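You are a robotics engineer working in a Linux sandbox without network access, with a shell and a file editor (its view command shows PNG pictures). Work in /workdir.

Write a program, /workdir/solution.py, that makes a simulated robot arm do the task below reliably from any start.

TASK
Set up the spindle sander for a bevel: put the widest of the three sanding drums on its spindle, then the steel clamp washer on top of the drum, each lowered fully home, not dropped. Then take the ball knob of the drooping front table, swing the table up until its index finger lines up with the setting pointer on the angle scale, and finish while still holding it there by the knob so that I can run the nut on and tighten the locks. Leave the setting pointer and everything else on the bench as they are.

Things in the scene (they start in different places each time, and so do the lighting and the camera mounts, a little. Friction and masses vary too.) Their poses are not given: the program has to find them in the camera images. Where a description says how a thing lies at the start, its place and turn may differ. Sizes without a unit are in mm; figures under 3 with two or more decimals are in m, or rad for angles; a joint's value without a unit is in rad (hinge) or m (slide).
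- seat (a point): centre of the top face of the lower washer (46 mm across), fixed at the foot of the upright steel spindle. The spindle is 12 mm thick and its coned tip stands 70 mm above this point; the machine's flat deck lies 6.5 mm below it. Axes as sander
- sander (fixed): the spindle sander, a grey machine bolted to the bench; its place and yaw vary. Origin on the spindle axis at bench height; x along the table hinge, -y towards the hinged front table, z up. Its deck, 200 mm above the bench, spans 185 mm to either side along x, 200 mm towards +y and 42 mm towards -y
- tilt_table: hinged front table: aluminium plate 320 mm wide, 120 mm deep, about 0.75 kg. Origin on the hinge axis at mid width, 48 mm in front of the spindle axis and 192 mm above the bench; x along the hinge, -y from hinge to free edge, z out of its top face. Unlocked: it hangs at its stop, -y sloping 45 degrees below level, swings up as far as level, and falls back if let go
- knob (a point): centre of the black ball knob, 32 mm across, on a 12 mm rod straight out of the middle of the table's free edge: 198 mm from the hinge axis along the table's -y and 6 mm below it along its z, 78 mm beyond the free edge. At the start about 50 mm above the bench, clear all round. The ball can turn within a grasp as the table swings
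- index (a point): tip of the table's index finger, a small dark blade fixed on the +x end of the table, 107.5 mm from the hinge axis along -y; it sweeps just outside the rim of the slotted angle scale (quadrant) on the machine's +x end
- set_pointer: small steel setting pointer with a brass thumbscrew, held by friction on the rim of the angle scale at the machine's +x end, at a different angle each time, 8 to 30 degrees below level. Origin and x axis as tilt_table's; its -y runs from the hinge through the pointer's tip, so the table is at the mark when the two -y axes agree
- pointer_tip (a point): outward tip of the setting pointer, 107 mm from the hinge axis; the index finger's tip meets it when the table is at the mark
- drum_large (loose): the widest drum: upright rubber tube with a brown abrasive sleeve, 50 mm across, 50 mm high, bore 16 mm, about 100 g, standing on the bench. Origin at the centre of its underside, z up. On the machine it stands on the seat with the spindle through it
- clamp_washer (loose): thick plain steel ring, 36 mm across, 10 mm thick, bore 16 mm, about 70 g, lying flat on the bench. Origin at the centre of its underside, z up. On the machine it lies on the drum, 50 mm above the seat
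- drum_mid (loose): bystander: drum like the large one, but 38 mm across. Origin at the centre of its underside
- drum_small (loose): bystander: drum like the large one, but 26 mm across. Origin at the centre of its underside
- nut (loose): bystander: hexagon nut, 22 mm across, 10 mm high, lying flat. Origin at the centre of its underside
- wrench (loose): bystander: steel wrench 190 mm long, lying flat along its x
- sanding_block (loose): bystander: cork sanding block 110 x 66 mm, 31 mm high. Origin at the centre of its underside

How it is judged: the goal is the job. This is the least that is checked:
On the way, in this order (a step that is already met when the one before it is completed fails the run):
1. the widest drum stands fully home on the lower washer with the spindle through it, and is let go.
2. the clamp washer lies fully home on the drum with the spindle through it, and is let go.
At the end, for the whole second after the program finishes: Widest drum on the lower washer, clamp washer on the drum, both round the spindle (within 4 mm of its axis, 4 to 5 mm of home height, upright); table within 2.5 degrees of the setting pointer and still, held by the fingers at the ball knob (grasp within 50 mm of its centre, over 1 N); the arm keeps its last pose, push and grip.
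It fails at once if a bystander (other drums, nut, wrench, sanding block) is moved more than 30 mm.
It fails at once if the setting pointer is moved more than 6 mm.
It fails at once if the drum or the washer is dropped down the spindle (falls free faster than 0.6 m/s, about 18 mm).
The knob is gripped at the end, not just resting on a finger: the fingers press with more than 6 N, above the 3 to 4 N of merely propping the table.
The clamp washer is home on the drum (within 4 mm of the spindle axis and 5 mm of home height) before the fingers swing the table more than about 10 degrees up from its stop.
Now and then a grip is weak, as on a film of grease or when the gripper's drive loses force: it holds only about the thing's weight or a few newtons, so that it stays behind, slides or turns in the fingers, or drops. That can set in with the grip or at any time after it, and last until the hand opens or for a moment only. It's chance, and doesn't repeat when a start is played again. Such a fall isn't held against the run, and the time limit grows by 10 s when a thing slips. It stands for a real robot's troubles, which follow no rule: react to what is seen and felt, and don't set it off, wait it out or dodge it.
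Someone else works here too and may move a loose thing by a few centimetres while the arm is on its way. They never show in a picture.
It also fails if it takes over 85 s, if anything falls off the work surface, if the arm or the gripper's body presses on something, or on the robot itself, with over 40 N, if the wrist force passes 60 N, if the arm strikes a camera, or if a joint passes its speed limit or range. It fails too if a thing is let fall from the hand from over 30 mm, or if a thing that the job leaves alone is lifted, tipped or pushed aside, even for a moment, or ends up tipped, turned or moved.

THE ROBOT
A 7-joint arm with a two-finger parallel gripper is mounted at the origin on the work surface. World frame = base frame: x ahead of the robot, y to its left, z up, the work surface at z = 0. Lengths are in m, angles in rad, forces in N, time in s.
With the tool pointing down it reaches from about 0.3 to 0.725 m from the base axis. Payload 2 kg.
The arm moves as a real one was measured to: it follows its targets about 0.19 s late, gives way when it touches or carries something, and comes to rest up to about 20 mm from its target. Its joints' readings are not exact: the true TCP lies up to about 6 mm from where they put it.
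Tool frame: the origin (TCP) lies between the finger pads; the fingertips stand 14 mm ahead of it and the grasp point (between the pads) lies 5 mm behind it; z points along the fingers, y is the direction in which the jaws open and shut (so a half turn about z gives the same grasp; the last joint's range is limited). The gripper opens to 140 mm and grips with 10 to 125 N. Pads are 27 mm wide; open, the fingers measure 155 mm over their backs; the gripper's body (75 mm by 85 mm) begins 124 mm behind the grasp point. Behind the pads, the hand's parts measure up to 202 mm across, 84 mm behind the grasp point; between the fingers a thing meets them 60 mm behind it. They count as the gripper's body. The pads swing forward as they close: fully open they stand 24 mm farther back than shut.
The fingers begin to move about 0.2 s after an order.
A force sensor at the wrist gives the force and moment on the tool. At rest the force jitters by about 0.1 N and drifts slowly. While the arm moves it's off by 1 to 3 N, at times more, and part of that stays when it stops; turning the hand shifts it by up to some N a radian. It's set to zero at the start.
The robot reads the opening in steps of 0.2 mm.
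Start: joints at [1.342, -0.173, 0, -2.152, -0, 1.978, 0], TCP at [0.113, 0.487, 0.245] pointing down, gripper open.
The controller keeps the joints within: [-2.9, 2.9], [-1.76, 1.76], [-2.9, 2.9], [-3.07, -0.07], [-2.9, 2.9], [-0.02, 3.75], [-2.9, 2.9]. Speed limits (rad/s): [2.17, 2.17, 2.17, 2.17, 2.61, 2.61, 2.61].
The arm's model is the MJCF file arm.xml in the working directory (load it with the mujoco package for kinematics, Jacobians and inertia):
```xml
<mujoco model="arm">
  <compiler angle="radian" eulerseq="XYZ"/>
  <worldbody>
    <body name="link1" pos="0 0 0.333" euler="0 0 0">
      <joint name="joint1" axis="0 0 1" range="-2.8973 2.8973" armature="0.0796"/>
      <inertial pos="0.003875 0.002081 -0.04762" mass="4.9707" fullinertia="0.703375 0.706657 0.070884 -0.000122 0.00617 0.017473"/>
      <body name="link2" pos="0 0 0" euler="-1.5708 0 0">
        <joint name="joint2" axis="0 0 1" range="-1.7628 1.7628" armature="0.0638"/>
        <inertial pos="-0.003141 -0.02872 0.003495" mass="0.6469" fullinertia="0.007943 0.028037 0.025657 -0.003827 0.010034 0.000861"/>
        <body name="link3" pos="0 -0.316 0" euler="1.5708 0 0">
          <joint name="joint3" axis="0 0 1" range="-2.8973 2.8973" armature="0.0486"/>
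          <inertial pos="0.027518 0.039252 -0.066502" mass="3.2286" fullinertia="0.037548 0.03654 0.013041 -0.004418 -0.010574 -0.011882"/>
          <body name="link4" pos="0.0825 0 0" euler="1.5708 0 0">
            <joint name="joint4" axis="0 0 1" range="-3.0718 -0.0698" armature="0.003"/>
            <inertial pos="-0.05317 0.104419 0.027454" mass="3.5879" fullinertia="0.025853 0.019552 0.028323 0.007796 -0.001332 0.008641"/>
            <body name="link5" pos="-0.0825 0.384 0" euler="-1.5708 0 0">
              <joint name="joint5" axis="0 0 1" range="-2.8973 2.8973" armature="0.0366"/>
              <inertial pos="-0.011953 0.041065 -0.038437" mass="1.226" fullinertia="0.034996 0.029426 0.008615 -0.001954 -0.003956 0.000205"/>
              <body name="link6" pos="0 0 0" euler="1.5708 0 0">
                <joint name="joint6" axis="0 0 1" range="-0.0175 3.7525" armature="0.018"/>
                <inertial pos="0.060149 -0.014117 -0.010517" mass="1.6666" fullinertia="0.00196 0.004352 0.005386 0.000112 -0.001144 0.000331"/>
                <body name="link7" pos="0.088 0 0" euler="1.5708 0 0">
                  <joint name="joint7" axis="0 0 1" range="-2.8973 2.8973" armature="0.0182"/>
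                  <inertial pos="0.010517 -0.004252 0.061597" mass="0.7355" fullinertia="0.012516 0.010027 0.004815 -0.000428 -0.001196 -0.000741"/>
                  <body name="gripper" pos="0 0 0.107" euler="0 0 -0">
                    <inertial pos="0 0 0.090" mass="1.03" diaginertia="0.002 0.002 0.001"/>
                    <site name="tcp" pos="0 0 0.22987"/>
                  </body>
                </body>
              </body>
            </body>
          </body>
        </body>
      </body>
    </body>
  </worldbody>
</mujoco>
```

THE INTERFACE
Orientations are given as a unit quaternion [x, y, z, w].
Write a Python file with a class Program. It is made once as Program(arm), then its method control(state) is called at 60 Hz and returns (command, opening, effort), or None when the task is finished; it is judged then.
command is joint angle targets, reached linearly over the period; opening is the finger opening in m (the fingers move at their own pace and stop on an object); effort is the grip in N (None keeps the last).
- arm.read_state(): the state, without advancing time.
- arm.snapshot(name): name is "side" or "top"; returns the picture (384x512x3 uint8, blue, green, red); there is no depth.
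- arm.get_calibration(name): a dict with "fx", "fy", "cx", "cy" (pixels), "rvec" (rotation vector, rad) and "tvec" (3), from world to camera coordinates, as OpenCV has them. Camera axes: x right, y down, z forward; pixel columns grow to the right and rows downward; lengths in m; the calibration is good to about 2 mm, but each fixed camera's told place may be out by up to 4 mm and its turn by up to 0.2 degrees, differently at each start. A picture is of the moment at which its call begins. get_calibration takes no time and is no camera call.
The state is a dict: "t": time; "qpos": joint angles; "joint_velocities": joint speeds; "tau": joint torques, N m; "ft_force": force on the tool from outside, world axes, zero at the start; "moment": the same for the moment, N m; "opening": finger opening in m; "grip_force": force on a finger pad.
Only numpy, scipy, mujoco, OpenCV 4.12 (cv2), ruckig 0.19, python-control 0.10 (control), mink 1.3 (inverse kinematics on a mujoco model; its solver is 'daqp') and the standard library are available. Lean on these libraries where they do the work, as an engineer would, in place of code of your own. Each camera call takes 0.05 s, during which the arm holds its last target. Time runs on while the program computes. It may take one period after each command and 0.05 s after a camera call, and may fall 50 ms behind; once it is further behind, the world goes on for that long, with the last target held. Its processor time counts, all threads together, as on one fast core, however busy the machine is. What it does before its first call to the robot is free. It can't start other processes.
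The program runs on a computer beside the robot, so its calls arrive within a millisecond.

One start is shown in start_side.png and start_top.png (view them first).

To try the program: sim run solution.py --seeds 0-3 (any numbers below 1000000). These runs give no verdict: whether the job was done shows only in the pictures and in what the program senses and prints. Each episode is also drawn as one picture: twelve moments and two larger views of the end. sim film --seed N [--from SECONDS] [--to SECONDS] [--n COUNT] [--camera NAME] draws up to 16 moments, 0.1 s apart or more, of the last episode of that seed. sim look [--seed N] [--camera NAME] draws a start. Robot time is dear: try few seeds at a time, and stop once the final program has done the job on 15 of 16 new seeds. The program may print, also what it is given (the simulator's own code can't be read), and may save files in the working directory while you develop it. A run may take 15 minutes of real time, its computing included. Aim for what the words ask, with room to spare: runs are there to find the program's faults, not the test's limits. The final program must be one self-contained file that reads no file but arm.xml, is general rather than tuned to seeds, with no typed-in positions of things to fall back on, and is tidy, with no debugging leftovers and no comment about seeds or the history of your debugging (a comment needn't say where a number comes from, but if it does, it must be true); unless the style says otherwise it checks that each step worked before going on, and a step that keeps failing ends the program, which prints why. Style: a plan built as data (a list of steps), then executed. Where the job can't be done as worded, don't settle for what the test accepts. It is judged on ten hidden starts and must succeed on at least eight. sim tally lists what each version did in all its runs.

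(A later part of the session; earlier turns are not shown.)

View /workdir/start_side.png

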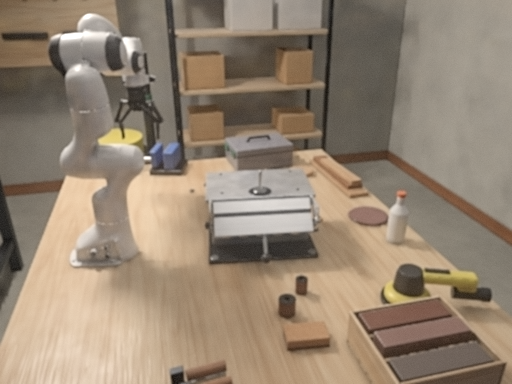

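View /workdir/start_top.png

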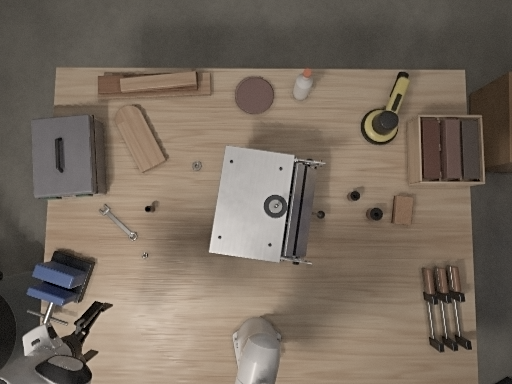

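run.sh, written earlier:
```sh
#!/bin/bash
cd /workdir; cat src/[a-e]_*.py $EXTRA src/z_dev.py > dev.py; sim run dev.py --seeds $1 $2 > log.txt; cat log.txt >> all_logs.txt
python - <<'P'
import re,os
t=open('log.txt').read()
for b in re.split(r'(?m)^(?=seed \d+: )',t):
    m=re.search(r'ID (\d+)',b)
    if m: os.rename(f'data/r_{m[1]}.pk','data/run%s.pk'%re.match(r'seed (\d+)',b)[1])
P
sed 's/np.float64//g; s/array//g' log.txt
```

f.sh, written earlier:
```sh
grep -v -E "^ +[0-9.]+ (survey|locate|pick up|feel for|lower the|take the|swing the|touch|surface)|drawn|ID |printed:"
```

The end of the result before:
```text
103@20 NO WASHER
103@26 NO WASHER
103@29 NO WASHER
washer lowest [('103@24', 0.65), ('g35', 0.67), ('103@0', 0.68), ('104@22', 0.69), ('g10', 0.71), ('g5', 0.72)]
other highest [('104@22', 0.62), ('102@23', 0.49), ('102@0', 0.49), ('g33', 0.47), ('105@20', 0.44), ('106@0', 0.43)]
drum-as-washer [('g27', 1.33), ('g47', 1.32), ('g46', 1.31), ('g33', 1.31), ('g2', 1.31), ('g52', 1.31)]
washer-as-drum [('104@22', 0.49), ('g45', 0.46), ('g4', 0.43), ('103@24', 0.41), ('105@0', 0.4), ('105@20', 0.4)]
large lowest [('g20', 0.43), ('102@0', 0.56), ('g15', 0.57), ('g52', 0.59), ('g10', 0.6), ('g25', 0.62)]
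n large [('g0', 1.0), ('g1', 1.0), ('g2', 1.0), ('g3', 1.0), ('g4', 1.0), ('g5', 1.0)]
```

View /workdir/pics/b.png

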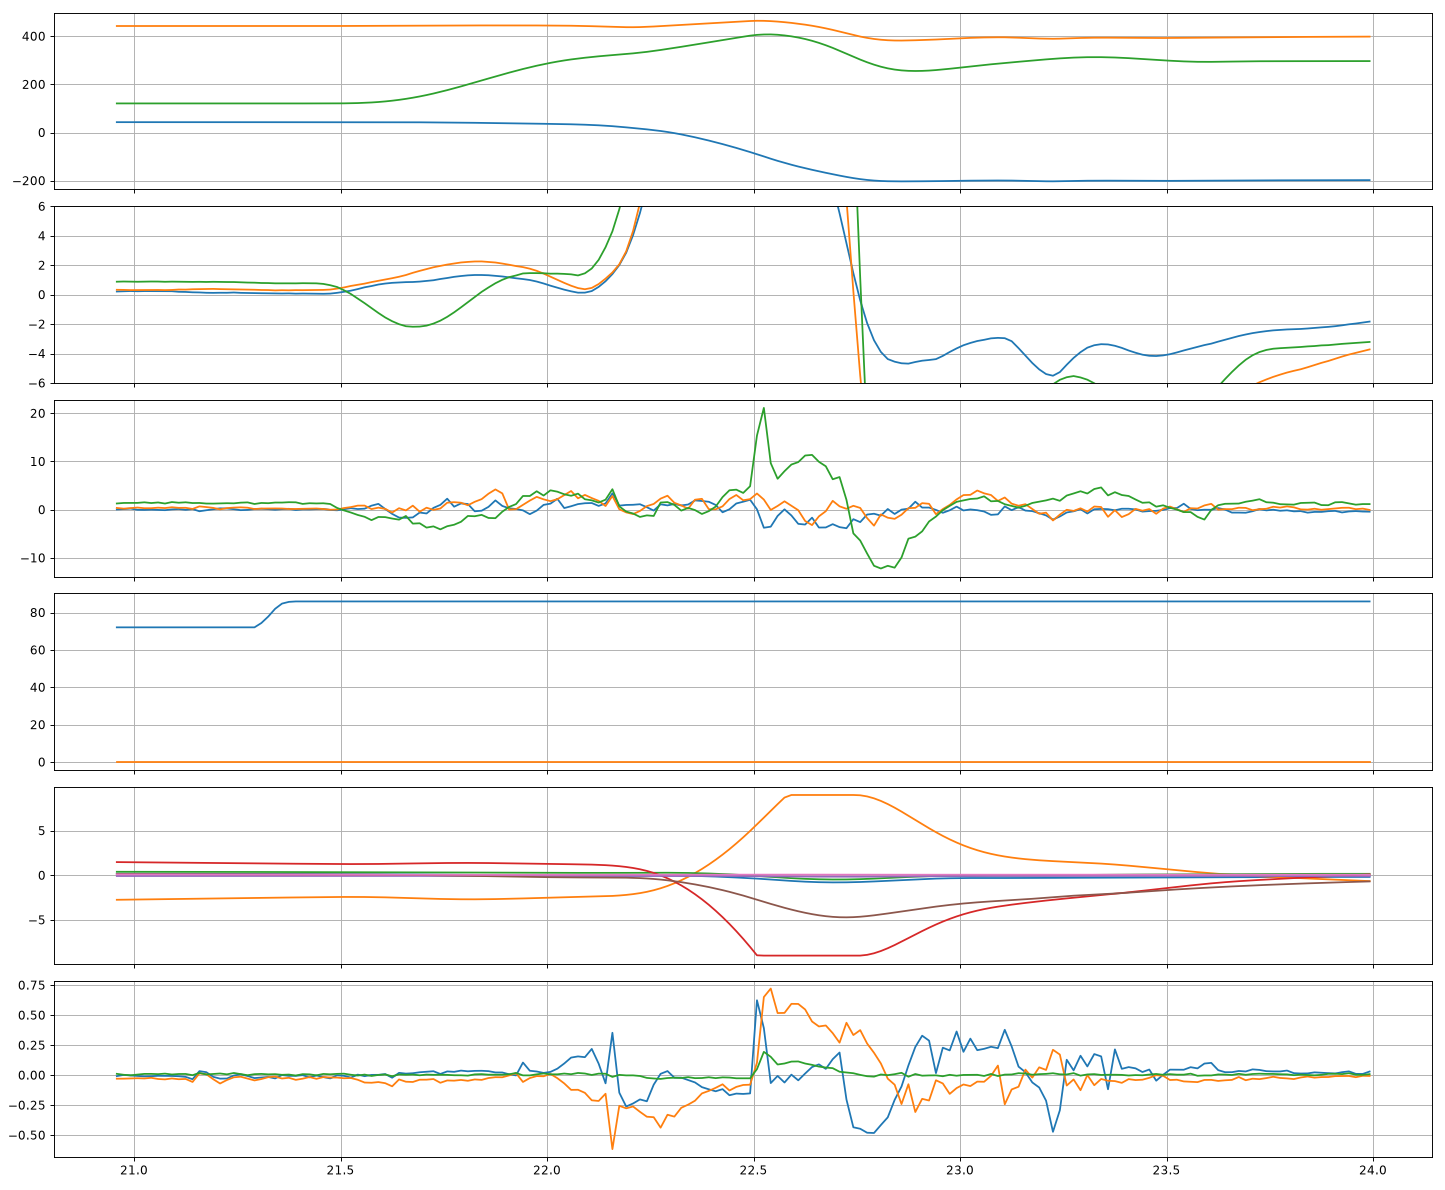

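```bash
cd /workdir; python - <<'E'
from lib import *
L=run(103);S=L['states'];g=lambda k:np.array([l[k] for l in S]);t=g('t');w=np.where((t>21.95)&(t<22.9))[0][::3]
print(np.c_[t[w],g('pose')[w],g('tip')[w],g('joint_velocities')[w],g('qpos')[w][:,[1,3,5]],g('tau')[w][:,[1,3,5]]].round(2))
cam=Camera(L['cal']['top'],.988);p=[p for p in L['pics'] if p[1]=='top'][-1];v=TopView(cam,p[2].astype('f4'),Sander(*L['job']['sander']),p[4]);print(v.drums)
print([(round(r,2),f,v.has_handle(f)) for r,f in sorted([v.best_fit(x,v.rate_washer) for x in v.candidates(v.grey,.01,(0.008, 0.018), (0.022, 0.032),14)],key=lambda a:-a[0])[:4]])
L=run(104);cam=Camera(L['cal']['top'],.988);p=[p for p in L['pics'] if p[1]=='top' and 22<p[0]<24][0];v=TopView(cam,p[2].astype('f4'),Sander(*L['job']['sander']),p[4]);print(v.drums)
print([(round(r,2),f,v.has_handle(f)) for r,f in sorted([v.best_fit(x,v.rate_washer) for x in v.candidates(v.grey,.01,(0.008, 0.018), (0.022, 0.032),14)],key=lambda a:-a[0])[:4]])
E
python show.py 104 24 4
```

View /workdir/pics/a.png

```text
[[ 21.96   0.42   0.52   0.3    1.67   0.     0.42   0.53   0.27   0.02   0.04  -0.     1.12   0.    -1.09   0.02   0.38  -1.34   1.73 -38.33  22.41   1.38]
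 [ 22.01   0.42   0.52   0.31   1.66   0.     0.42   0.53   0.29   0.02   0.1   -0.     1.    -0.    -0.94   0.02   0.38  -1.29   1.68 -37.04  21.14   1.51]
 [ 22.06   0.41   0.52   0.32   1.65   0.     0.42   0.52   0.3    0.01   0.04  -0.     0.67   0.    -0.69   0.06   0.39  -1.25   1.63 -40.26  20.44   1.19]
 [ 22.11   0.4    0.51   0.32   1.64   0.     0.42   0.52   0.31   0.02  -0.24  -0.     0.07   0.    -0.32   0.19   0.38  -1.23   1.61 -50.51  22.02   1.26]
 [ 22.16   0.39   0.51   0.32   1.63   0.     0.41   0.52   0.32   0.07  -0.64  -0.    -0.62  -0.01   0.07   0.32   0.36  -1.24   1.6  -49.8   20.5    2.43]
 [ 22.21   0.37   0.5    0.32   1.62   0.     0.41   0.52   0.33   0.18  -0.9    0.01  -0.98  -0.     0.45   0.42   0.32  -1.28   1.62 -49.01  23.79   3.04]
 [ 22.26   0.35   0.5    0.32   1.6    0.     0.4    0.52   0.34   0.3   -1.06   0.02  -1.04   0.     0.63   0.54   0.27  -1.33   1.65 -48.18  24.74   2.79]
 [ 22.31   0.33   0.49   0.31   1.59   0.     0.38   0.52   0.35   0.4   -1.15   0.04  -1.06   0.     0.47   0.65   0.21  -1.39   1.67 -42.68  22.71   2.44]
 [ 22.36   0.3    0.49   0.31   1.58   0.     0.37   0.52   0.37   0.48  -1.22   0.05  -1.08  -0.01   0.37   0.75   0.16  -1.44   1.69 -39.88  22.37   2.64]
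 [ 22.41   0.28   0.48   0.31   1.57   0.     0.35   0.52   0.38   0.56  -1.28   0.07  -1.1   -0.01   0.37   0.85   0.09  -1.49   1.71 -36.7   21.88   2.76]
 [ 22.46   0.25   0.47   0.31   1.56   0.     0.32   0.53   0.39   0.64  -1.32   0.09  -1.12   0.     0.37   0.97   0.03  -1.55   1.73 -33.64  21.33   2.77]
 [ 22.51   0.24   0.47   0.31   1.54   0.     0.3    0.53   0.41   0.71  -1.3    0.06  -1.15   0.06   0.29   1.02  -0.04  -1.61   1.75 -19.45  15.68   2.32]
 [ 22.56   0.22   0.46   0.31   1.53   0.     0.27   0.52   0.41   0.57  -1.02   0.    -1.37   0.01   0.02   0.84  -0.09  -1.67   1.75 -14.24  14.08   2.27]
 [ 22.61   0.21   0.46   0.3    1.52   0.     0.25   0.51   0.39   0.41  -0.79  -0.    -1.49   0.     0.05   0.68  -0.14  -1.74   1.75 -11.98  14.49   2.52]
 [ 22.66   0.2    0.45   0.3    1.51   0.     0.23   0.49   0.37   0.24  -0.5   -0.    -1.61   0.02  -0.     0.51  -0.17  -1.82   1.76 -10.36  14.1    2.15]
 [ 22.71   0.2    0.45   0.3    1.5    0.     0.21   0.47   0.34   0.12  -0.2   -0.03  -1.71   0.02   0.     0.36  -0.19  -1.9    1.76 -13.31  16.28   2.12]
 [ 22.76   0.2    0.45   0.3    1.5    0.     0.2    0.45   0.3    0.05   0.1   -0.06  -1.43  -0.01   0.22   0.19  -0.19  -1.98   1.76 -26.23  30.26   4.6 ]
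 [ 22.81   0.2    0.45   0.3    1.5    0.     0.2    0.43   0.27   0.02   0.28  -0.04  -0.79  -0.04   0.38   0.04  -0.18  -2.04   1.78 -36.13  38.41   4.9 ]
 [ 22.86   0.2    0.45   0.3    1.5    0.     0.2    0.43   0.26   0.02   0.27  -0.    -0.08   0.     0.18   0.    -0.17  -2.06   1.79 -41.75  37.93   4.45]]
[(np.float64(0.9023879170417786), 0.013, array([ 0.464, -0.4  ,  0.   ])), (np.float64(0.887627124786377), 0.019, array([ 0.542, -0.353,  0.   ])), (np.float64(0.42013075947761536), 0.019, array([0.476, 0.465, 0.   ]))]
[(np.float64(0.53), array([0.458, 0.605, 0.   ]), np.True_), (np.float64(0.36), array([0.628, 0.353, 0.   ]), np.False_), (np.float64(0.2), array([0.633, 0.328, 0.   ]), np.False_), (np.float64(0.2), array([0.413, 0.324, 0.   ]), np.False_)]
[(np.float64(0.9005552530288696), 0.019, array([0.461, 0.375, 0.   ])), (np.float64(0.8487392663955688), 0.013, array([ 0.449, -0.444,  0.   ])), (np.float64(0.48811033368110657), 0.019, array([0.475, 0.451, 0.   ])), (np.float64(0.4797532558441162), 0.013, array([ 0.487, -0.491,  0.   ]))]
[(np.float64(0.69), array([0.474, 0.472, 0.   ]), np.False_), (np.float64(0.62), array([0.412, 0.541, 0.   ]), np.False_), (np.float64(0.53), array([0.544, 0.582, 0.   ]), np.False_), (np.float64(0.29), array([0.493, 0.569, 0.   ]), np.False_)]
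```

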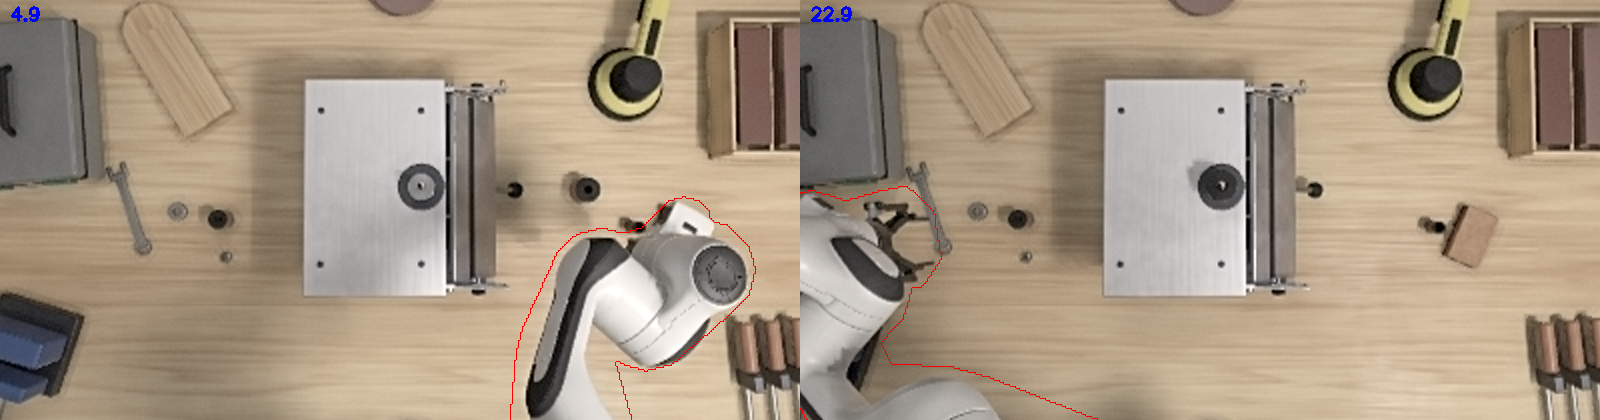

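```bash
cd /workdir; cat > e10.py <<'E'
from lib import *
L=run(103);S=L['states'];t=np.array([l['t'] for l in S]);i0=np.searchsorted(t,21.0)
m=mujoco.MjModel.from_xml_path('arm.xml');r=Robot(m,S[i0]);r.servo.integral=S[i0]['I'].copy()
for i in range(i0,i0+125):
    st=S[i];r.sense(st);b=r.reference.q;ch=r.joints_for(st['pose'],r.reference)-b;r.reference.update(b+ch/max(1,(abs(ch)/JOINT_SPEED/DT).max()))
    c=r.servo.command(r.reference.q,st['qpos'],st['joint_velocities'])
    if st['t']>21.9 and i%2==0: print('%.2f'%st['t'],'vref',((r.reference.q-b)*60)[[0,1,3,5]].round(2),'c-q',(c-st['qpos'])[[0,1,3,5]].round(2),'vc',((c-pc)*60)[[0,1,3,5]].round(1),'v',st['joint_velocities'][[0,1,3,5]].round(2))
    pc=c
E
python e10.py
```

```text
21.91 vref [ 0.02  0.1   1.07 -0.97] c-q [ 0.    0.09  0.3  -0.24] vc [ 0.   0.2  0.5 -0.5] v [ 0.03 -0.06  1.11 -1.18]
21.94 vref [ 0.02  0.1   0.92 -0.82] c-q [ 0.    0.07  0.25 -0.21] vc [ 0.1 -1.  -0.8 -0.2] v [ 0.02  0.02  1.14 -1.13]
21.98 vref [ 0.02  0.    0.62 -0.62] c-q [ 0.01  0.02  0.15 -0.17] vc [ 0.2 -1.8 -2.1  0.2] v [ 0.02  0.06  1.09 -1.05]
22.01 vref [ 0.02 -0.2   0.16 -0.36] c-q [ 0.01 -0.09  0.01 -0.12] vc [ 0.2 -3.1 -2.7  0.5] v [ 0.02  0.1   1.   -0.94]
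22.04 vref [ 0.04 -0.46 -0.38 -0.08] c-q [ 0.02 -0.19 -0.16 -0.04] vc [ 0.3 -2.  -3.2  1.1] v [ 0.01  0.08  0.82 -0.79]
22.07 vref [ 0.08 -0.7  -0.88  0.18] c-q [ 0.03 -0.25 -0.31  0.06] vc [ 0.6 -1.6 -3.3  1.3] v [ 0.02 -0.02  0.51 -0.6 ]
22.11 vref [ 0.15 -0.89 -1.25  0.36] c-q [ 0.05 -0.29 -0.4   0.11] vc [ 0.5 -1.2 -2.2  0.9] v [ 0.02 -0.24  0.07 -0.32]
22.14 vref [ 0.22 -1.02 -1.49  0.48] c-q [ 0.06 -0.32 -0.47  0.14] vc [ 0.5 -1.6 -2.3  0.7] v [ 0.04 -0.52 -0.39 -0.02]
22.18 vref [ 0.29 -1.1  -1.63  0.53] c-q [ 0.07 -0.34 -0.51  0.16] vc [ 0.4 -0.6 -1.1  0.5] v [ 0.1  -0.75 -0.8   0.2 ]
22.21 vref [ 0.35 -1.12 -1.63  0.51] c-q [ 0.08 -0.34 -0.52  0.16] vc [ 0.5 -1.5 -2.1  0.2] v [ 0.18 -0.9  -0.98  0.45]
22.24 vref [ 0.41 -1.14 -1.63  0.48] c-q [ 0.09 -0.35 -0.56  0.15] vc [ 0.5 -1.3 -2.1  0.3] v [ 0.26 -1.01 -1.04  0.6 ]
22.27 vref [ 0.46 -1.17 -1.63  0.46] c-q [ 0.1  -0.36 -0.59  0.14] vc [ 0.6 -1.2 -2.   0.4] v [ 0.34 -1.09 -1.05  0.6 ]
22.31 vref [ 0.52 -1.19 -1.63  0.43] c-q [ 0.11 -0.36 -0.63  0.14] vc [ 0.7 -1.3 -2.1  0.5] v [ 0.4  -1.15 -1.06  0.47]
22.34 vref [ 0.58 -1.22 -1.63  0.41] c-q [ 0.12 -0.37 -0.66  0.14] vc [ 0.8 -1.3 -2.1  0.4] v [ 0.46 -1.2  -1.07  0.4 ]
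22.38 vref [ 0.64 -1.25 -1.63  0.38] c-q [ 0.13 -0.37 -0.7   0.14] vc [ 0.8 -1.3 -2.1  0.3] v [ 0.51 -1.24 -1.08  0.36]
22.41 vref [ 0.71 -1.28 -1.63  0.35] c-q [ 0.14 -0.37 -0.73  0.13] vc [ 1.  -1.3 -2.1  0.3] v [ 0.56 -1.28 -1.1   0.37]
22.44 vref [ 0.59 -1.   -1.25  0.25] c-q [ 0.1  -0.21 -0.6   0.11] vc [ 0.8 -2.2 -2.  -0.2] v [ 0.61 -1.31 -1.11  0.37]
22.48 vref [ 0.55 -0.91 -1.12  0.21] c-q [ 0.11 -0.24 -0.65  0.1 ] vc [ 0.2 -0.2 -1.   0. ] v [ 0.66 -1.33 -1.12  0.36]
22.51 vref [ 0.49 -0.81 -0.99  0.18] c-q [ 0.09 -0.19 -0.64  0.09] vc [ 0.   0.2 -0.2  0. ] v [ 0.71 -1.3  -1.15  0.29]
22.54 vref [ 0.41 -0.71 -0.86  0.15] c-q [ 0.06 -0.14 -0.57  0.09] vc [-0.5  0.2  0.5 -0.3] v [ 0.62 -1.09 -1.33 -0.01]
22.57 vref [ 0.32 -0.62 -0.75  0.13] c-q [ 0.05 -0.1  -0.51  0.07] vc [ 0.1  0.3  0.7 -0.4] v [ 0.53 -0.95 -1.41  0.04]
22.61 vref [ 0.23 -0.54 -0.65  0.12] c-q [ 0.03 -0.07 -0.44  0.06] vc [ 0.   0.   0.7 -0.3] v [ 0.41 -0.79 -1.49  0.05]
22.64 vref [ 0.15 -0.42 -0.52  0.1 ] c-q [ 0.02 -0.03 -0.35  0.06] vc [ 0.1  0.5  1.2 -0.1] v [ 0.29 -0.6  -1.57  0.03]
22.68 vref [ 0.09 -0.28 -0.38  0.09] c-q [ 0.02 -0.   -0.25  0.05] vc [ 0.2  0.4  1.4 -0.1] v [ 0.19 -0.4  -1.65  0.01]
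22.71 vref [ 0.06 -0.14 -0.21  0.08] c-q [ 0.02  0.01 -0.15  0.05] vc [ 0.1 -0.2  1.3 -0.3] v [ 0.12 -0.2  -1.71  0.  ]
22.74 vref [ 0.03 -0.04 -0.07  0.03] c-q [ 0.01  0.01 -0.04  0.02] vc [ 0.  -0.7  0.6 -0.5] v [ 0.07  0.02 -1.56  0.1 ]
22.77 vref [ 0.02 -0.   -0.    0.  ] c-q [ 0.01 -0.02  0.    0.  ] vc [-0.  -0.7 -0.1 -0.3] v [ 0.04  0.18 -1.25  0.31]
22.81 vref [0.02 0.   0.   0.  ] c-q [ 0.01 -0.05  0.03 -0.02] vc [ 0.1 -0.5 -0.3 -0.2] v [ 0.02  0.28 -0.79  0.38]
22.84 vref [ 0.02  0.   -0.    0.  ] c-q [ 0.03 -0.06  0.05 -0.07] vc [ 0.3 -0.2 -0.2  0. ] v [ 0.    0.3  -0.28  0.27]
22.88 vref [ 0.02  0.   -0.    0.  ] c-q [ 0.03 -0.08  0.03 -0.03] vc [-0.  -0.1 -0.2  0.1] v [0.03 0.2  0.05 0.13]
22.91 vref [ 0.02  0.   -0.    0.  ] c-q [ 0.02 -0.08  0.03 -0.03] vc [-0.   0.1 -0.1  0.2] v [ 0.04  0.03  0.16 -0.02]
22.94 vref [ 0.02 -0.    0.   -0.  ] c-q [ 0.02 -0.08  0.02 -0.02] vc [-0.   0.  -0.1  0. ] v [ 0.07 -0.1   0.23 -0.07]
22.98 vref [ 0.02 -0.    0.03 -0.03] c-q [ 0.01 -0.07  0.02 -0.03] vc [-0.5  0.   0.3 -0.1] v [ 0.07 -0.2   0.21 -0.02]
23.01 vref [ 0.01 -0.    0.08 -0.09] c-q [-0.02 -0.07  0.03 -0.04] vc [-0.   0.1  0.5 -0.4] v [ 0.06 -0.26  0.15  0.  ]
23.04 vref [ 0.01 -0.    0.17 -0.17] c-q [-0.02 -0.05  0.05 -0.1 ] vc [ 0.2  0.2  0.6 -0.5] v [ 0.05 -0.3   0.09  0.  ]
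23.07 vref [ 0.01 -0.    0.23 -0.24] c-q [ 0.02 -0.03  0.07 -0.1 ] vc [ 1.6  0.3  0.4 -0.3] v [ 0.   -0.3   0.05 -0.04]
```

```bash
cd /workdir; python - <<'E'
s=open('src/d_robot.py').read()
s=s.replace("JOINT_SPEED = 0.75 * np.array([2.17] * 4 + [2.61] * 3)","JOINT_SPEED = np.array([1.45, 0.95, 1.2, 0.95, 1.2, 1.2, 1.7])     # what the arm follows closely")
s=s.replace('''        change = self.joints_for(self.pose, self.reference) - before
        self.reference.update(before + change / max(1, (abs(change) / JOINT_SPEED / DT).max()))
''','''        haste = (abs(self.joints_for(self.pose, self.reference) - before) / JOINT_SPEED / DT).max()
        # The path's clock is slowed while a joint would have to go too fast.
        self.planner.delta_time = min(DT, self.planner.delta_time / max(haste, 0.96))
''').replace("FAST = (0.5, 1.8, 1.7)","FAST = (0.5, 1.6, 1.7)").replace("CARRY = (0.45, 1.5, 1.6)","CARRY = (0.48, 1.4, 1.7)").replace("0.675 ** 2","0.668 ** 2")
open('src/d_robot.py','w').write(s)
s=open('src/b_vision.py').read()
s=s.replace('''    def find(self, part):
        """The part's foot, or None if it does not show."""''','''    def find(self, part, last_foot=None):
        """The part's foot, or None if it does not show. A match near its last place is preferred."""''')
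s=s.replace('''        feature = abs(self.light - cv2.blur(self.light, (15, 15))) if self.level else self.grey
''','''        feature = abs(self.light - cv2.blur(self.light, (15, 15))) if self.level else self.small_steel
''').replace("4 if self.level else 14)","4 if self.level else 18)")
s=s.replace('''        fits = sorted((self.best_fit(start, rate) for start in starts), key=lambda fit: -fit[0])
''','''        fits = [self.best_fit(start, rate) for start in starts]
        fits.sort(key=lambda fit: -fit[0] - 0.3 * (last_foot is not None and np.linalg.norm(fit[1] - last_foot) < 0.055))
''')
s=s.replace('''        self.drums = self.find_drums()
''','''        self.smooth_grey = cv2.GaussianBlur(self.grey, (0, 0), 0.7)
        self.small_steel = cv2.morphologyEx(self.smooth_grey * self.clear, cv2.MORPH_TOPHAT, np.ones((13, 13)))
        self.drums = self.find_drums()
''').replace('''        smooth = cv2.GaussianBlur(self.grey, (0, 0), 0.7)
        steel = smooth - cv2.morphologyEx(smooth, cv2.MORPH_OPEN, np.ones((13, 13))) > 0.33
''','').replace("cv2.dilate(smooth, None)","cv2.dilate(self.smooth_grey, None)").replace("        things = steel | (smooth > 0.6) | (self.cork > 0.045) | (cv2.dilate(speck.astype(np.uint8), None) > 0)\n","        things = ((self.small_steel > 0.33) | (self.smooth_grey > 0.6) | (self.cork > 0.045)\n                  | (cv2.dilate(speck.astype(np.uint8), None) > 0))\n")
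open('src/b_vision.py','w').write(s)
s=open('src/e_job.py').read()
s=s.replace("foot = view.find(part)\n","foot = view.find(part, self.seen.get(part, [None])[0])\n")
open('src/e_job.py','w').write(s)
E
sed -i 's/v.candidates(v.grey,.01,(0.008, 0.018), (0.022, 0.032),14)/v.candidates(v.small_steel,.01,(0.008, 0.018), (0.022, 0.032),18)/; s/    R.append((n,/    rank=np.argmin([np.linalg.norm(f-w) for r,f in fits])\n    if rank>7: print(n,"rank",rank)\n    R.append((n,/' e9.py; python e9.py
cat > e11.py <<'E'
from lib import *
from ls import Plant,FR
m=mujoco.MjModel.from_xml_path('arm.xml');q=np.array([1.342,-.168,0,-2.152,0,1.978,0]);pl=Plant(q,FR,np.zeros(7))
st=lambda q,v:dict(qpos=q,joint_velocities=v,ft_force=np.zeros(3),moment=np.zeros(3),opening=.1,grip_force=0,t=0)
r=Robot(m,st(q,0*q));j=Job.__new__(Job);j.robot=r
for p in([.45,.55,.12,1.67,0],[.2,.45,.3,1.5,0],[.62,-.38,.12,.2,0],[.5,.05,.29,1.7,0],[.35,-.55,.12,-1.6,.2],[.33,.3,.12,2.9,0],[.62,-.36,.075,1.5,.2],[.58,.1,.3,1.4,.2]):
    n=0;lead=np.zeros(7);V=np.zeros(7);P=[];T=[]
    for c in j.travel(np.array(p)):
        lead=np.maximum(lead,abs(c[0]-q));P.append(r.pose[:3]);T.append(r.tip);q,v=pl.step(c[0]);V=np.maximum(V,abs(v));r.sense(st(q,v));n+=1
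    print(round(n/60,2),lead.round(2),V.round(2),round(1e3*np.linalg.norm(np.array(T)[6:]-.5*(np.array(P)[:-6]+np.array(P)[1:-5]),axis=1).max(),1))
    for c in r.wait(.4): q,v=pl.step(c[0]);r.sense(st(q,v))
E
python e11.py
```

```text
103@20 rank 12
104@22 rank 10
washer lowest [('103@26', 0.53), ('103@20', 0.53), ('103@29', 0.62), ('103@24', 0.65), ('g35', 0.67), ('103@0', 0.68)]
other highest [('104@22', 0.62), ('g26', 0.62), ('g20', 0.61), ('102@23', 0.49), ('g36', 0.49), ('102@0', 0.49)]
drum-as-washer [('g27', 1.33), ('g47', 1.32), ('g46', 1.31), ('g33', 1.31), ('g2', 1.31), ('g52', 1.31)]
washer-as-drum [('104@22', 0.49), ('103@26', 0.49), ('103@20', 0.48), ('g45', 0.46), ('g4', 0.43), ('103@29', 0.42)]
large lowest [('g20', 0.43), ('102@0', 0.56), ('g15', 0.57), ('g52', 0.59), ('g10', 0.6), ('g25', 0.62)]
n large [('g0', 1.0), ('g1', 1.0), ('g2', 1.0), ('g3', 1.0), ('g4', 1.0), ('g5', 1.0)]
2.15 [0.14 0.23 0.02 0.29 0.02 0.21 0.26] [0.75 0.83 0.06 1.03 0.01 0.97 1.22] 3.5
1.62 [0.07 0.27 0.02 0.35 0.02 0.19 0.13] [0.36 0.9  0.03 1.21 0.01 0.92 0.59] 3.6
2.93 [0.26 0.24 0.03 0.28 0.03 0.2  0.12] [1.34 0.87 0.11 1.01 0.05 0.92 0.61] 2.5
2.13 [0.15 0.23 0.03 0.33 0.03 0.17 0.25] [0.81 0.75 0.06 1.1  0.01 0.83 1.05] 3.9
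3.05 [0.14 0.17 0.03 0.21 0.07 0.22 0.34] [0.7  0.61 0.05 0.76 0.29 1.05 1.5 ] 2.9
4.35 [0.18 0.17 0.04 0.21 0.07 0.25 0.35] [0.94 0.61 0.07 0.88 0.29 1.19 1.59] 3.8
3.27 [0.24 0.25 0.03 0.28 0.05 0.24 0.1 ] [1.24 0.92 0.09 1.   0.14 1.2  0.32] 3.2
2.07 [0.17 0.23 0.03 0.32 0.02 0.17 0.2 ] [0.86 0.87 0.05 1.07 0.07 0.87 0.94] 4.1
```

```bash
cd /workdir && cat run.sh f.sh && cat src/a_head.py src/b_vision.py
```

```bash
cd /workdir && cat src/c_pointer.py src/d_robot.py
```

```bash
cd /workdir && cat src/e_job.py; cat src/z_dev.py; cat x2.py; sim tally
```

```text
#!/bin/bash
cd /workdir; cat src/[a-e]_*.py $EXTRA src/z_dev.py > dev.py; sim run dev.py --seeds $1 $2 > log.txt; cat log.txt >> all_logs.txt
python - <<'P'
import re,os
t=open('log.txt').read()
for b in re.split(r'(?m)^(?=seed \d+: )',t):
    m=re.search(r'ID (\d+)',b)
    if m: os.rename(f'data/r_{m[1]}.pk','data/run%s.pk'%re.match(r'seed (\d+)',b)[1])
P
sed 's/np.float64//g; s/array//g' log.txt
grep -v -E "^ +[0-9.]+ (survey|locate|pick up|feel for|lower the|take the|swing the|touch|surface|grasp|gripped|share|second)|drawn|ID |printed:"
"""Set up a spindle sander for a bevel: drum and washer on the spindle, table held at the pointer.

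The job is the list PLAN at the end of this file. The fixed cameras find things to a few
millimetres; the wrist force sensor does the rest by touching the bench and the spindle.
Lengths are in m, angles in rad, forces in N.
"""
from collections import Counter, deque
from dataclasses import dataclass

import cv2
import mink
import mujoco
import numpy as np
import ruckig
from scipy.ndimage import gaussian_filter1d, map_coordinates
from scipy.optimize import least_squares
from scipy.spatial import ConvexHull
from scipy.spatial.distance import cdist
from scipy.spatial.transform import Rotation
from scipy.special import logsumexp, ndtr

cv2.setNumThreads(1)

DT = 1 / 60
IMAGE_SHAPE = (384, 512)
TOP_ZOOM = 0.988        # the top camera shows the deck this much smaller than its calibration says
UP = np.array([0.0, 0.0, 1.0])

# The sander, in its own frame.
DECK_Z, DECK_HALF, DECK_BACK, DECK_FRONT = 0.200, 0.185, 0.200, -0.042
SEAT_Z = DECK_Z + 0.0065
TIP_Z, SPINDLE_RADIUS = SEAT_Z + 0.070, 0.006
HINGE = np.array([0.0, -0.048, 0.192])
STOP_ANGLE = np.radians(45)
KNOB, KNOB_RADIUS = np.array([0.0, -0.198, -0.006]), 0.016     # in the table's frame
# Details measured in the camera pictures.
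THROAT_RADIUS = 0.040                   # dark ring in the deck round the spindle
TABLE_FACE, SLOT_Y = 0.008, -0.051      # the table's top face and the dark slot along it
LIP_Y, LIP_Z = -0.120, 0.0055           # where the table's front face begins, below a bevel


@dataclass(frozen=True)
class Part:
    name: str
    radius: float
    height: float
    home_z: float       # height of its underside on the machine
    tip_z: float        # height of the fingertips above its underside when gripped
    touch_z: float      # height of its underside while it feels for the spindle


DRUM = Part("drum", 0.025, 0.050, SEAT_Z, 0.027, TIP_Z - 0.019)
WASHER = Part("washer", 0.018, 0.010, SEAT_Z + 0.050, 0.002, SEAT_Z + 0.056)
DRUM_RADII = (0.025, 0.019, 0.013)


class StepFailed(Exception):
    """A step did not have its intended result."""


def turn(axis, angle):
    return Rotation.from_rotvec(angle * np.eye(3)["xyz".index(axis)]).as_matrix()


def compass(count):
    """Horizontal unit vectors, evenly spread."""
    a = np.arange(count) * 2 * np.pi / count
    return np.c_[np.cos(a), np.sin(a), np.zeros(count)]


def grid(xs, ys, zs):
    return np.stack(np.meshgrid(xs, ys, zs, indexing="ij"), -1).reshape(-1, 3)


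def spread(reach, step):
    return np.arange(-reach, reach + step / 2, step)


# ---------------------------------------------------------------- vision

class Camera:
    def __init__(self, calibration, zoom=1.0):
        self.rotation = cv2.Rodrigues(np.asarray(calibration["rvec"], float))[0]
        self.shift = np.asarray(calibration["tvec"], float).ravel()
        self.focal = zoom * np.array([calibration["fx"], calibration["fy"]])
        self.centre = np.array([calibration["cx"], calibration["cy"]])
        self.position = -self.rotation.T @ self.shift

    def project(self, points):
        local = points @ self.rotation.T + self.shift
        return local[..., :2] / local[..., 2:] * self.focal + self.centre

    def sample(self, image, points, mode=cv2.INTER_LINEAR):
        """The image's values where the world points appear."""
        pixels = self.project(points).astype(np.float32).reshape(-1, 2)
        count = len(pixels)
        rows = np.resize(pixels, (-(-count // 512), 512, 2))
        values = cv2.remap(image, rows, None, mode, borderMode=cv2.BORDER_REPLICATE)
        values = values.reshape(-1, *image.shape[2:])[:count]
        return values.reshape(points.shape[:-1] + image.shape[2:])

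    def cover(self, shape, solids):
        """Mask that is 1 wherever one of the convex solids (sets of points) appears."""
        mask = np.zeros(shape[:2], np.uint8)
        for points in solids:
            hull = cv2.convexHull(np.round(self.project(points) * 16).astype(np.int32))
            cv2.fillConvexPoly(mask, hull, 1, shift=4)
        return mask


class Sander:
    """The machine's pose as the top camera sees it."""

    def __init__(self, x, y, yaw):
        self.origin, self.yaw, self.axes = np.array([x, y, 0.0]), yaw, turn("z", yaw)

    def world(self, points):
        return np.asarray(points) @ self.axes.T + self.origin

    def local(self, points):
        return (points - self.origin) @ self.axes

    def on_table(self, points, angle=STOP_ANGLE):
        """World position of points of the table when it slopes `angle` below level."""
        return self.world(np.asarray(points) @ turn("x", angle).T + HINGE)

    def deck(self):
        return self.world(grid([-DECK_HALF, DECK_HALF], [DECK_FRONT, DECK_BACK], [DECK_Z]))

    def front(self):
        """Convex hulls of the table, the two angle scales and the knob with its rod."""
        table = self.on_table(grid([-0.17, 0.17], [0.02, -0.122], [-0.015, 0.01]))
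        scales = [self.world(grid([0.16 * s, 0.2 * s], [DECK_FRONT, -0.16], [0.1, 0.2]))
                  for s in (-1, 1)]
        knob = self.on_table(grid([-0.017, 0.017], [-0.12, -0.215], [-0.023, 0.011]))
        return [table, *scales, knob]

    def clearance(self, points):
        """Distance of world points from the machine."""
        def from_box(p, low, high):
            return np.linalg.norm(np.maximum(np.maximum(low - p, p - high), 0), axis=-1)

        p = self.local(points)
        t = (p - HINGE) @ turn("x", STOP_ANGLE)
        p = np.concatenate([abs(p[..., :1]), p[..., 1:]], -1)
        return np.min([from_box(p, [0, -0.06, 0], [DECK_HALF, DECK_BACK, DECK_Z]),
                       from_box(p, [0, -0.13, 0], [0.19, DECK_BACK, 0.015]),
                       from_box(p, [0.16, -0.158, 0.1], [0.2, 0, DECK_Z]),
                       from_box(p, [0, -0.006, 0], [0.006, 0.006, TIP_Z]),
                       from_box(t, [-0.17, -0.12, -0.02], [0.17, 0, 0.01]),
                       from_box(t, [-0.006, -0.19, -0.012], [0.006, 0, 0]),
                       np.linalg.norm(t - KNOB, axis=-1) - KNOB_RADIUS], axis=0)


def lightness(image):
    return np.log(image.mean(2) + 12)


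def peaks(score, count, gap):
    """Indices of the highest local maxima of a map."""
    top = np.argwhere(score == cv2.dilate(score, np.ones((gap, gap))))
    return top[np.argsort(-score[tuple(top.T)])[:count]]


def ring_kernel(inner, outer, cell):
    u = np.arange(-int(outer / cell), int(outer / cell) + 1) * cell
    r = np.hypot(*np.meshgrid(u, u))
    ring = ((r >= inner) & (r <= outer)).astype(np.float32)
    return ring / ring.sum()


def find_sander(camera, image):
    """Find the dark ring round the spindle, then turn and fit the deck's outline."""
    light, cell = lightness(image), 0.003
    xs, ys = np.arange(0.25, 0.8, cell), np.arange(-0.45, 0.45, cell)
    points = grid(xs, ys, [DECK_Z]).reshape(len(xs), len(ys), 3)
    plan = camera.sample(light, points)
    inside, ring, outside = (cv2.filter2D(plan, -1, ring_kernel(a, b, cell))
                             for a, b in ((0.008, 0.021), (0.026, 0.038), (0.043, 0.055)))
    starts = points[tuple(peaks(np.minimum(inside, outside) - ring, 8, 7).T)]
    centres = (starts[:, None] + grid(spread(0.009, 0.0015), spread(0.009, 0.0015), [0])).reshape(-1, 3)
    at = [camera.sample(light, centres[:, None] + r * compass(32)) for r in (0.018, 0.028, 0.036, 0.044)]
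    score = np.clip(at[0] - at[1], -0.3, 0.3).mean(1) + 2 * np.clip(at[3] - at[2], -0.3, 0.3).mean(1)
    if score.max() < 0.45:
        raise StepFailed("the sander's spindle is not in the top picture")
    x, y, _ = centres[score.argmax()]

    along, arc = np.linspace(-0.03, 0.19, 40), compass(60)[compass(60)[:, 1] > -0.7]
    outline = np.vstack([grid([-DECK_HALF, DECK_HALF], along, [DECK_Z]),
                         grid(np.linspace(-0.17, 0.17, 50), [DECK_BACK], [DECK_Z]),
                         THROAT_RADIUS * arc + DECK_Z * UP])
    normals = np.vstack([np.repeat([[-1, 0, 0], [1, 0, 0], [0, 1, 0]], [40, 40, 50], 0), arc])

    def profiles(pose, steps):
        across = outline[:, None] + normals[:, None] * steps[:, None]
        return camera.sample(image, Sander(*pose).world(across), cv2.INTER_CUBIC)

    def contrast(yaw):
        step = np.diff(profiles((x, y, yaw), np.array([-0.005, 0.005])), axis=1)
        return np.minimum(np.linalg.norm(step, axis=2), 30).mean()

    def misfit(pose, edge):
        return ((Sander(*pose).local(edge) - outline) * normals).sum(1) * 1000

    pose = np.array([x, y, max(np.radians(np.arange(-90, 90, 1.0)), key=contrast)])
    for reach in (0.008, 0.005, 0.005):
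        steps = spread(reach, 0.0005)
        smooth = cv2.GaussianBlur(profiles(pose, steps), (9, 1), 1.5)
        offset = steps[np.linalg.norm(np.gradient(smooth, axis=1), axis=2).argmax(1)]
        edge = Sander(*pose).world(outline + normals * offset[:, None])
        pose = least_squares(misfit, pose, args=(edge,), loss="soft_l1", f_scale=0.5).x
    return Sander(*pose)


class TopView:
    """One look from above: the loose things on the bench or, given a picture of it empty, on the deck."""

    CELL = 0.003

    def __init__(self, camera, image, sander, arm_solids, empty_deck=None):
        level = 0.0 if empty_deck is None else DECK_Z
        self.camera, self.sander, self.level = camera, sander, level
        self.light = lightness(image) - (lightness(empty_deck) if level else 0)
        warmth = np.log((image[..., 2] + 12) / (image[..., 0] + 12))
        self.xs, self.ys = np.arange(0.15, 0.83, self.CELL), np.arange(-0.66, 0.66, self.CELL)
        self.points = grid(self.xs, self.ys, [level]).reshape(len(self.xs), len(self.ys), 3)
        hidden = camera.cover(image.shape, [sander.deck(), *sander.front()])
        redness = cv2.GaussianBlur(np.log((image[..., 2] + 12) / (image[..., 1] + 12)), (0, 0), 1.0)
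        bench = self.points[::4, ::4] - level * UP
        bench = bench[camera.sample(hidden, bench) == 0]
        wood = np.median(camera.sample(warmth, bench))
        self.cork = redness - np.median(camera.sample(redness, bench))
        if level:
            throat = sander.world(np.vstack([0.042 * compass(24) + DECK_Z * UP, 0.028 * compass(24) + TIP_Z * UP]))
            hidden = 1 - cv2.erode(camera.cover(image.shape, [sander.deck()]), None)
            hidden |= camera.cover(image.shape, [throat])
        self.arm_mask = camera.cover(image.shape, arm_solids)
        self.clear = ((hidden | self.arm_mask) == 0).astype(np.float32)
        self.grey = np.clip(1 - warmth / wood, -0.5, 1.0)       # 0 on wood, near 1 on steel and rubber
        self.smooth_grey = cv2.GaussianBlur(self.grey, (0, 0), 0.7)
        self.small_steel = cv2.morphologyEx(self.smooth_grey * self.clear, cv2.MORPH_TOPHAT, np.ones((13, 13)))
        self.drums = self.find_drums()

    def candidates(self, feature, height, inner, outer, count):
        """Places within reach where a disc of the feature stands out from its surroundings."""
        raised = self.points + height * UP
        plan, clear = (self.camera.sample(a, raised) for a in (feature, self.clear))
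        means = []
        for kernel in (ring_kernel(*inner, self.CELL), ring_kernel(*outer, self.CELL)):
            share = cv2.filter2D(clear, -1, kernel)
            mean = cv2.filter2D(plan * clear, -1, kernel) / np.maximum(share, 0.2)
            means.append(np.where(share > 0.2, mean, np.nan))
        reach = np.linalg.norm(self.points[..., :2], axis=2)
        score = np.nan_to_num(means[0] - means[1]) * ((reach > 0.28) & (reach < 0.8))
        return self.points[tuple(peaks(score.astype(np.float32), count, 9).T)]

    def best_fit(self, start, rate):
        """Rating and centre of the place near `start` that the rating function likes best."""
        for reach, step in ((0.012, 0.002), (0.0015, 0.0005)):
            centres = start + grid(spread(reach, step), spread(reach, step), [0])
            score = rate(centres[:, None])
            start = centres[score.argmax()]
        return score.max() * self.has_room(start), start

    def has_room(self, foot):
        """Whether a thing could stand here: on the deck off the spindle, or on the bench off the machine."""
        if not self.level:
            return self.sander.clearance(foot + 0.02 * UP) > 0.018
        x, y, _ = self.sander.local(foot)
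        return abs(x) < DECK_HALF - 0.01 and DECK_FRONT + 0.01 < y < DECK_BACK - 0.01 and np.hypot(x, y) > 0.04

    def round_vote(self, votes, *rims):
        """Vote of a rim's visible part, its weakest stretch counting most; less if much is hidden."""
        seen = np.all([self.camera.sample(self.clear, rim) > 0.9 for rim in rims], axis=0)
        weight = seen * np.exp(-2 * np.clip(votes, -0.3, 1.5))
        vote = (votes * weight).sum(1) / (weight.sum(1) + 1e-9)
        return vote * np.interp(seen.mean(1), [0.2, 0.5, 1], [0, 0.8, 1])

    def rate_drum(self, centres, radius):
        """A drum's top is an evenly dark disc with a sharp rim."""
        out, top = compass(24), centres + DRUM.height * UP
        rims = [top + (radius + r) * out for r in (-0.0035, 0.002)]
        inside, outside = (self.camera.sample(self.light, rim) for rim in rims)
        uneven = abs(inside - np.median(inside, axis=1, keepdims=True))
        greyer = np.subtract(*(self.camera.sample(self.grey, rim) for rim in rims))
        votes = np.tanh((outside - inside + 0.4 * np.clip(greyer, 0, 0.6)) / 0.45) - 0.5 * np.minimum(uneven, 0.6)
        # The bore of a wider drum has a sharp rim too, but rubber all round it instead of bench.
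        bench = np.percentile(self.camera.sample(self.light, top.mean(0) + 0.04 * out), 50)
        return self.round_vote(votes, *rims) - np.clip(bench - np.percentile(outside, 80, axis=1) - 0.2, 0, 1) * 2

    def find_drums(self):
        """The things that look like standing drums, the likeliest first: (rating, radius, foot)."""
        found = []
        for start in self.candidates(-self.light, DRUM.height, (0, 0.017), (0.03, 0.04), 8):
            fits = [(*self.best_fit(start, lambda c: self.rate_drum(c, r)), r) for r in DRUM_RADII]
            best = max(fit[0] for fit in fits)
            if best > 0.39:
                # A short arc of rim also fits a narrower drum, so the widest good fit is taken.
                found.append(next((rating, r, foot) for rating, foot, r in fits if rating > 0.87 * best))
        return sorted(found, key=lambda drum: -drum[0])

    def rate_washer(self, centres):
        """The washer is an even ring of steel, not dark, with sharp edges and wood all round."""
        out, top = compass(24), centres + WASHER.height * UP
        rings = [top + r * out for r in (0.004, 0.012, 0.0155, 0.0215, 0.025)]
        bore, face, lip, beyond, around = (self.camera.sample(self.light, p) for p in rings)
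        grey = [self.camera.sample(self.grey, rings[i]) for i in (1, 2, 4)]
        steel = np.clip((np.minimum(grey[0], grey[1]) - np.maximum(grey[2], 0)) / 0.4, -1, 1)
        edges = 0.3 * (np.tanh(abs(lip - beyond) / 0.2) + np.tanh(abs(face - bore) / 0.2))
        dark = np.clip((np.median(around, axis=1, keepdims=True) - face - 0.48) / 0.2, 0, 1.5)
        uneven = 0.5 * np.tanh(abs(face - np.median(face, axis=1, keepdims=True)) / 0.3)
        return self.round_vote(edges + steel - dark - uneven, rings[1], rings[4])

    def rate_washer_on_deck(self, centres):
        """Steel on aluminium shows only by its thin rim and its bore, against the plain deck beyond."""
        out, top = compass(24), centres + WASHER.height * UP
        rings = [top + r * out for r in (0.005, 0.008, 0.012, 0.016, 0.0185, 0.021, 0.026, 0.03)]
        light = np.array([self.camera.sample(self.light, ring) for ring in rings])
        bore, rim, beyond = np.ptp(light[:3], axis=0), np.ptp(light[2:6], axis=0), np.ptp(light[6:], axis=0)
        return self.round_vote(np.tanh(rim / 0.1) + 0.5 * np.tanh(bore / 0.15) - np.tanh(beyond / 0.1), rings[-1])

    def has_handle(self, foot):
        """True for an end of the wrench: a bar of steel leads away from it."""
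        rays = foot + compass(72)[:, None] * np.arange(0.022, 0.08, 0.004)[:, None]
        steel = self.camera.sample(self.grey * cv2.erode(self.clear, None, iterations=2), rays)
        return not self.level and steel.min(1).max() > 0.25

    def find(self, part, last_foot=None):
        """The part's foot, or None if it does not show. A match near its last place is preferred."""
        if part is DRUM:
            return next((foot for _, radius, foot in self.drums if radius == DRUM.radius), None)
        feature = abs(self.light - cv2.blur(self.light, (15, 15))) if self.level else self.small_steel
        starts = self.candidates(feature, WASHER.height, (0.008, 0.018), (0.022, 0.032), 4 if self.level else 18)
        rate = self.rate_washer_on_deck if self.level else self.rate_washer
        fits = [self.best_fit(start, rate) for start in starts]
        fits.sort(key=lambda fit: -fit[0] - 0.3 * (last_foot is not None and np.linalg.norm(fit[1] - last_foot) < 0.055))
        # A dark washer may pass for a drum, but for a poorer one than the real drum of that size.
        drums = {r: foot for sure, r, foot in reversed(self.drums) if sure > 0.55 or r == DRUM.radius}
        for rating, foot in fits:
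            on_drum = any(np.linalg.norm(foot - other) < r + 0.01 for r, other in drums.items())
            if rating > (0.7 if self.level else 0.42) and not on_drum and not self.has_handle(foot):
                return foot
        return None

    def clutter(self, part, foot):
        """Maps of the surface: where things other than the part lie, and where the arm is in the way."""
        drums = [(r, DRUM.height, f) for _, r, f in self.drums[:4] if np.linalg.norm(f - foot) > part.radius + 0.008]
        known = drums + [(part.radius, part.height, foot)]
        outlines = [np.vstack([f + (r + 0.006) * compass(16) + z * UP for z in (0, h)]) for r, h, f in known]
        free = cv2.erode(self.clear, None) * (1 - self.camera.cover(self.clear.shape, outlines))
        speck = abs(self.light - cv2.medianBlur(self.light, 5)) * free > 0.2
        speck &= cv2.dilate(self.smooth_grey, None) > 0.15
        things = ((self.small_steel > 0.33) | (self.smooth_grey > 0.6) | (self.cork > 0.045)
                  | (cv2.dilate(speck.astype(np.uint8), None) > 0))
        taken = self.camera.sample(things * free * (not self.level), self.points) > 0.5
        for radius, _, other in drums:
            taken |= np.linalg.norm(self.points - other, axis=2) < radius + 0.003
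        if self.level:
            taken |= np.linalg.norm(self.sander.local(self.points)[..., :2], axis=2) < DRUM.radius
        return taken, self.camera.sample(self.arm_mask, self.points) > 0

    def distances(self, taken):
        """A function that gives the distance of points from the taken places of the surface."""
        field = cv2.distanceTransform((~taken).astype(np.uint8), cv2.DIST_L2, 5) * self.CELL

        def lookup(points):
            index = (points[..., :2] - self.points[0, 0, :2]) / self.CELL
            return map_coordinates(field, np.moveaxis(index, -1, 0), order=1, mode="nearest")
        return lookup
```

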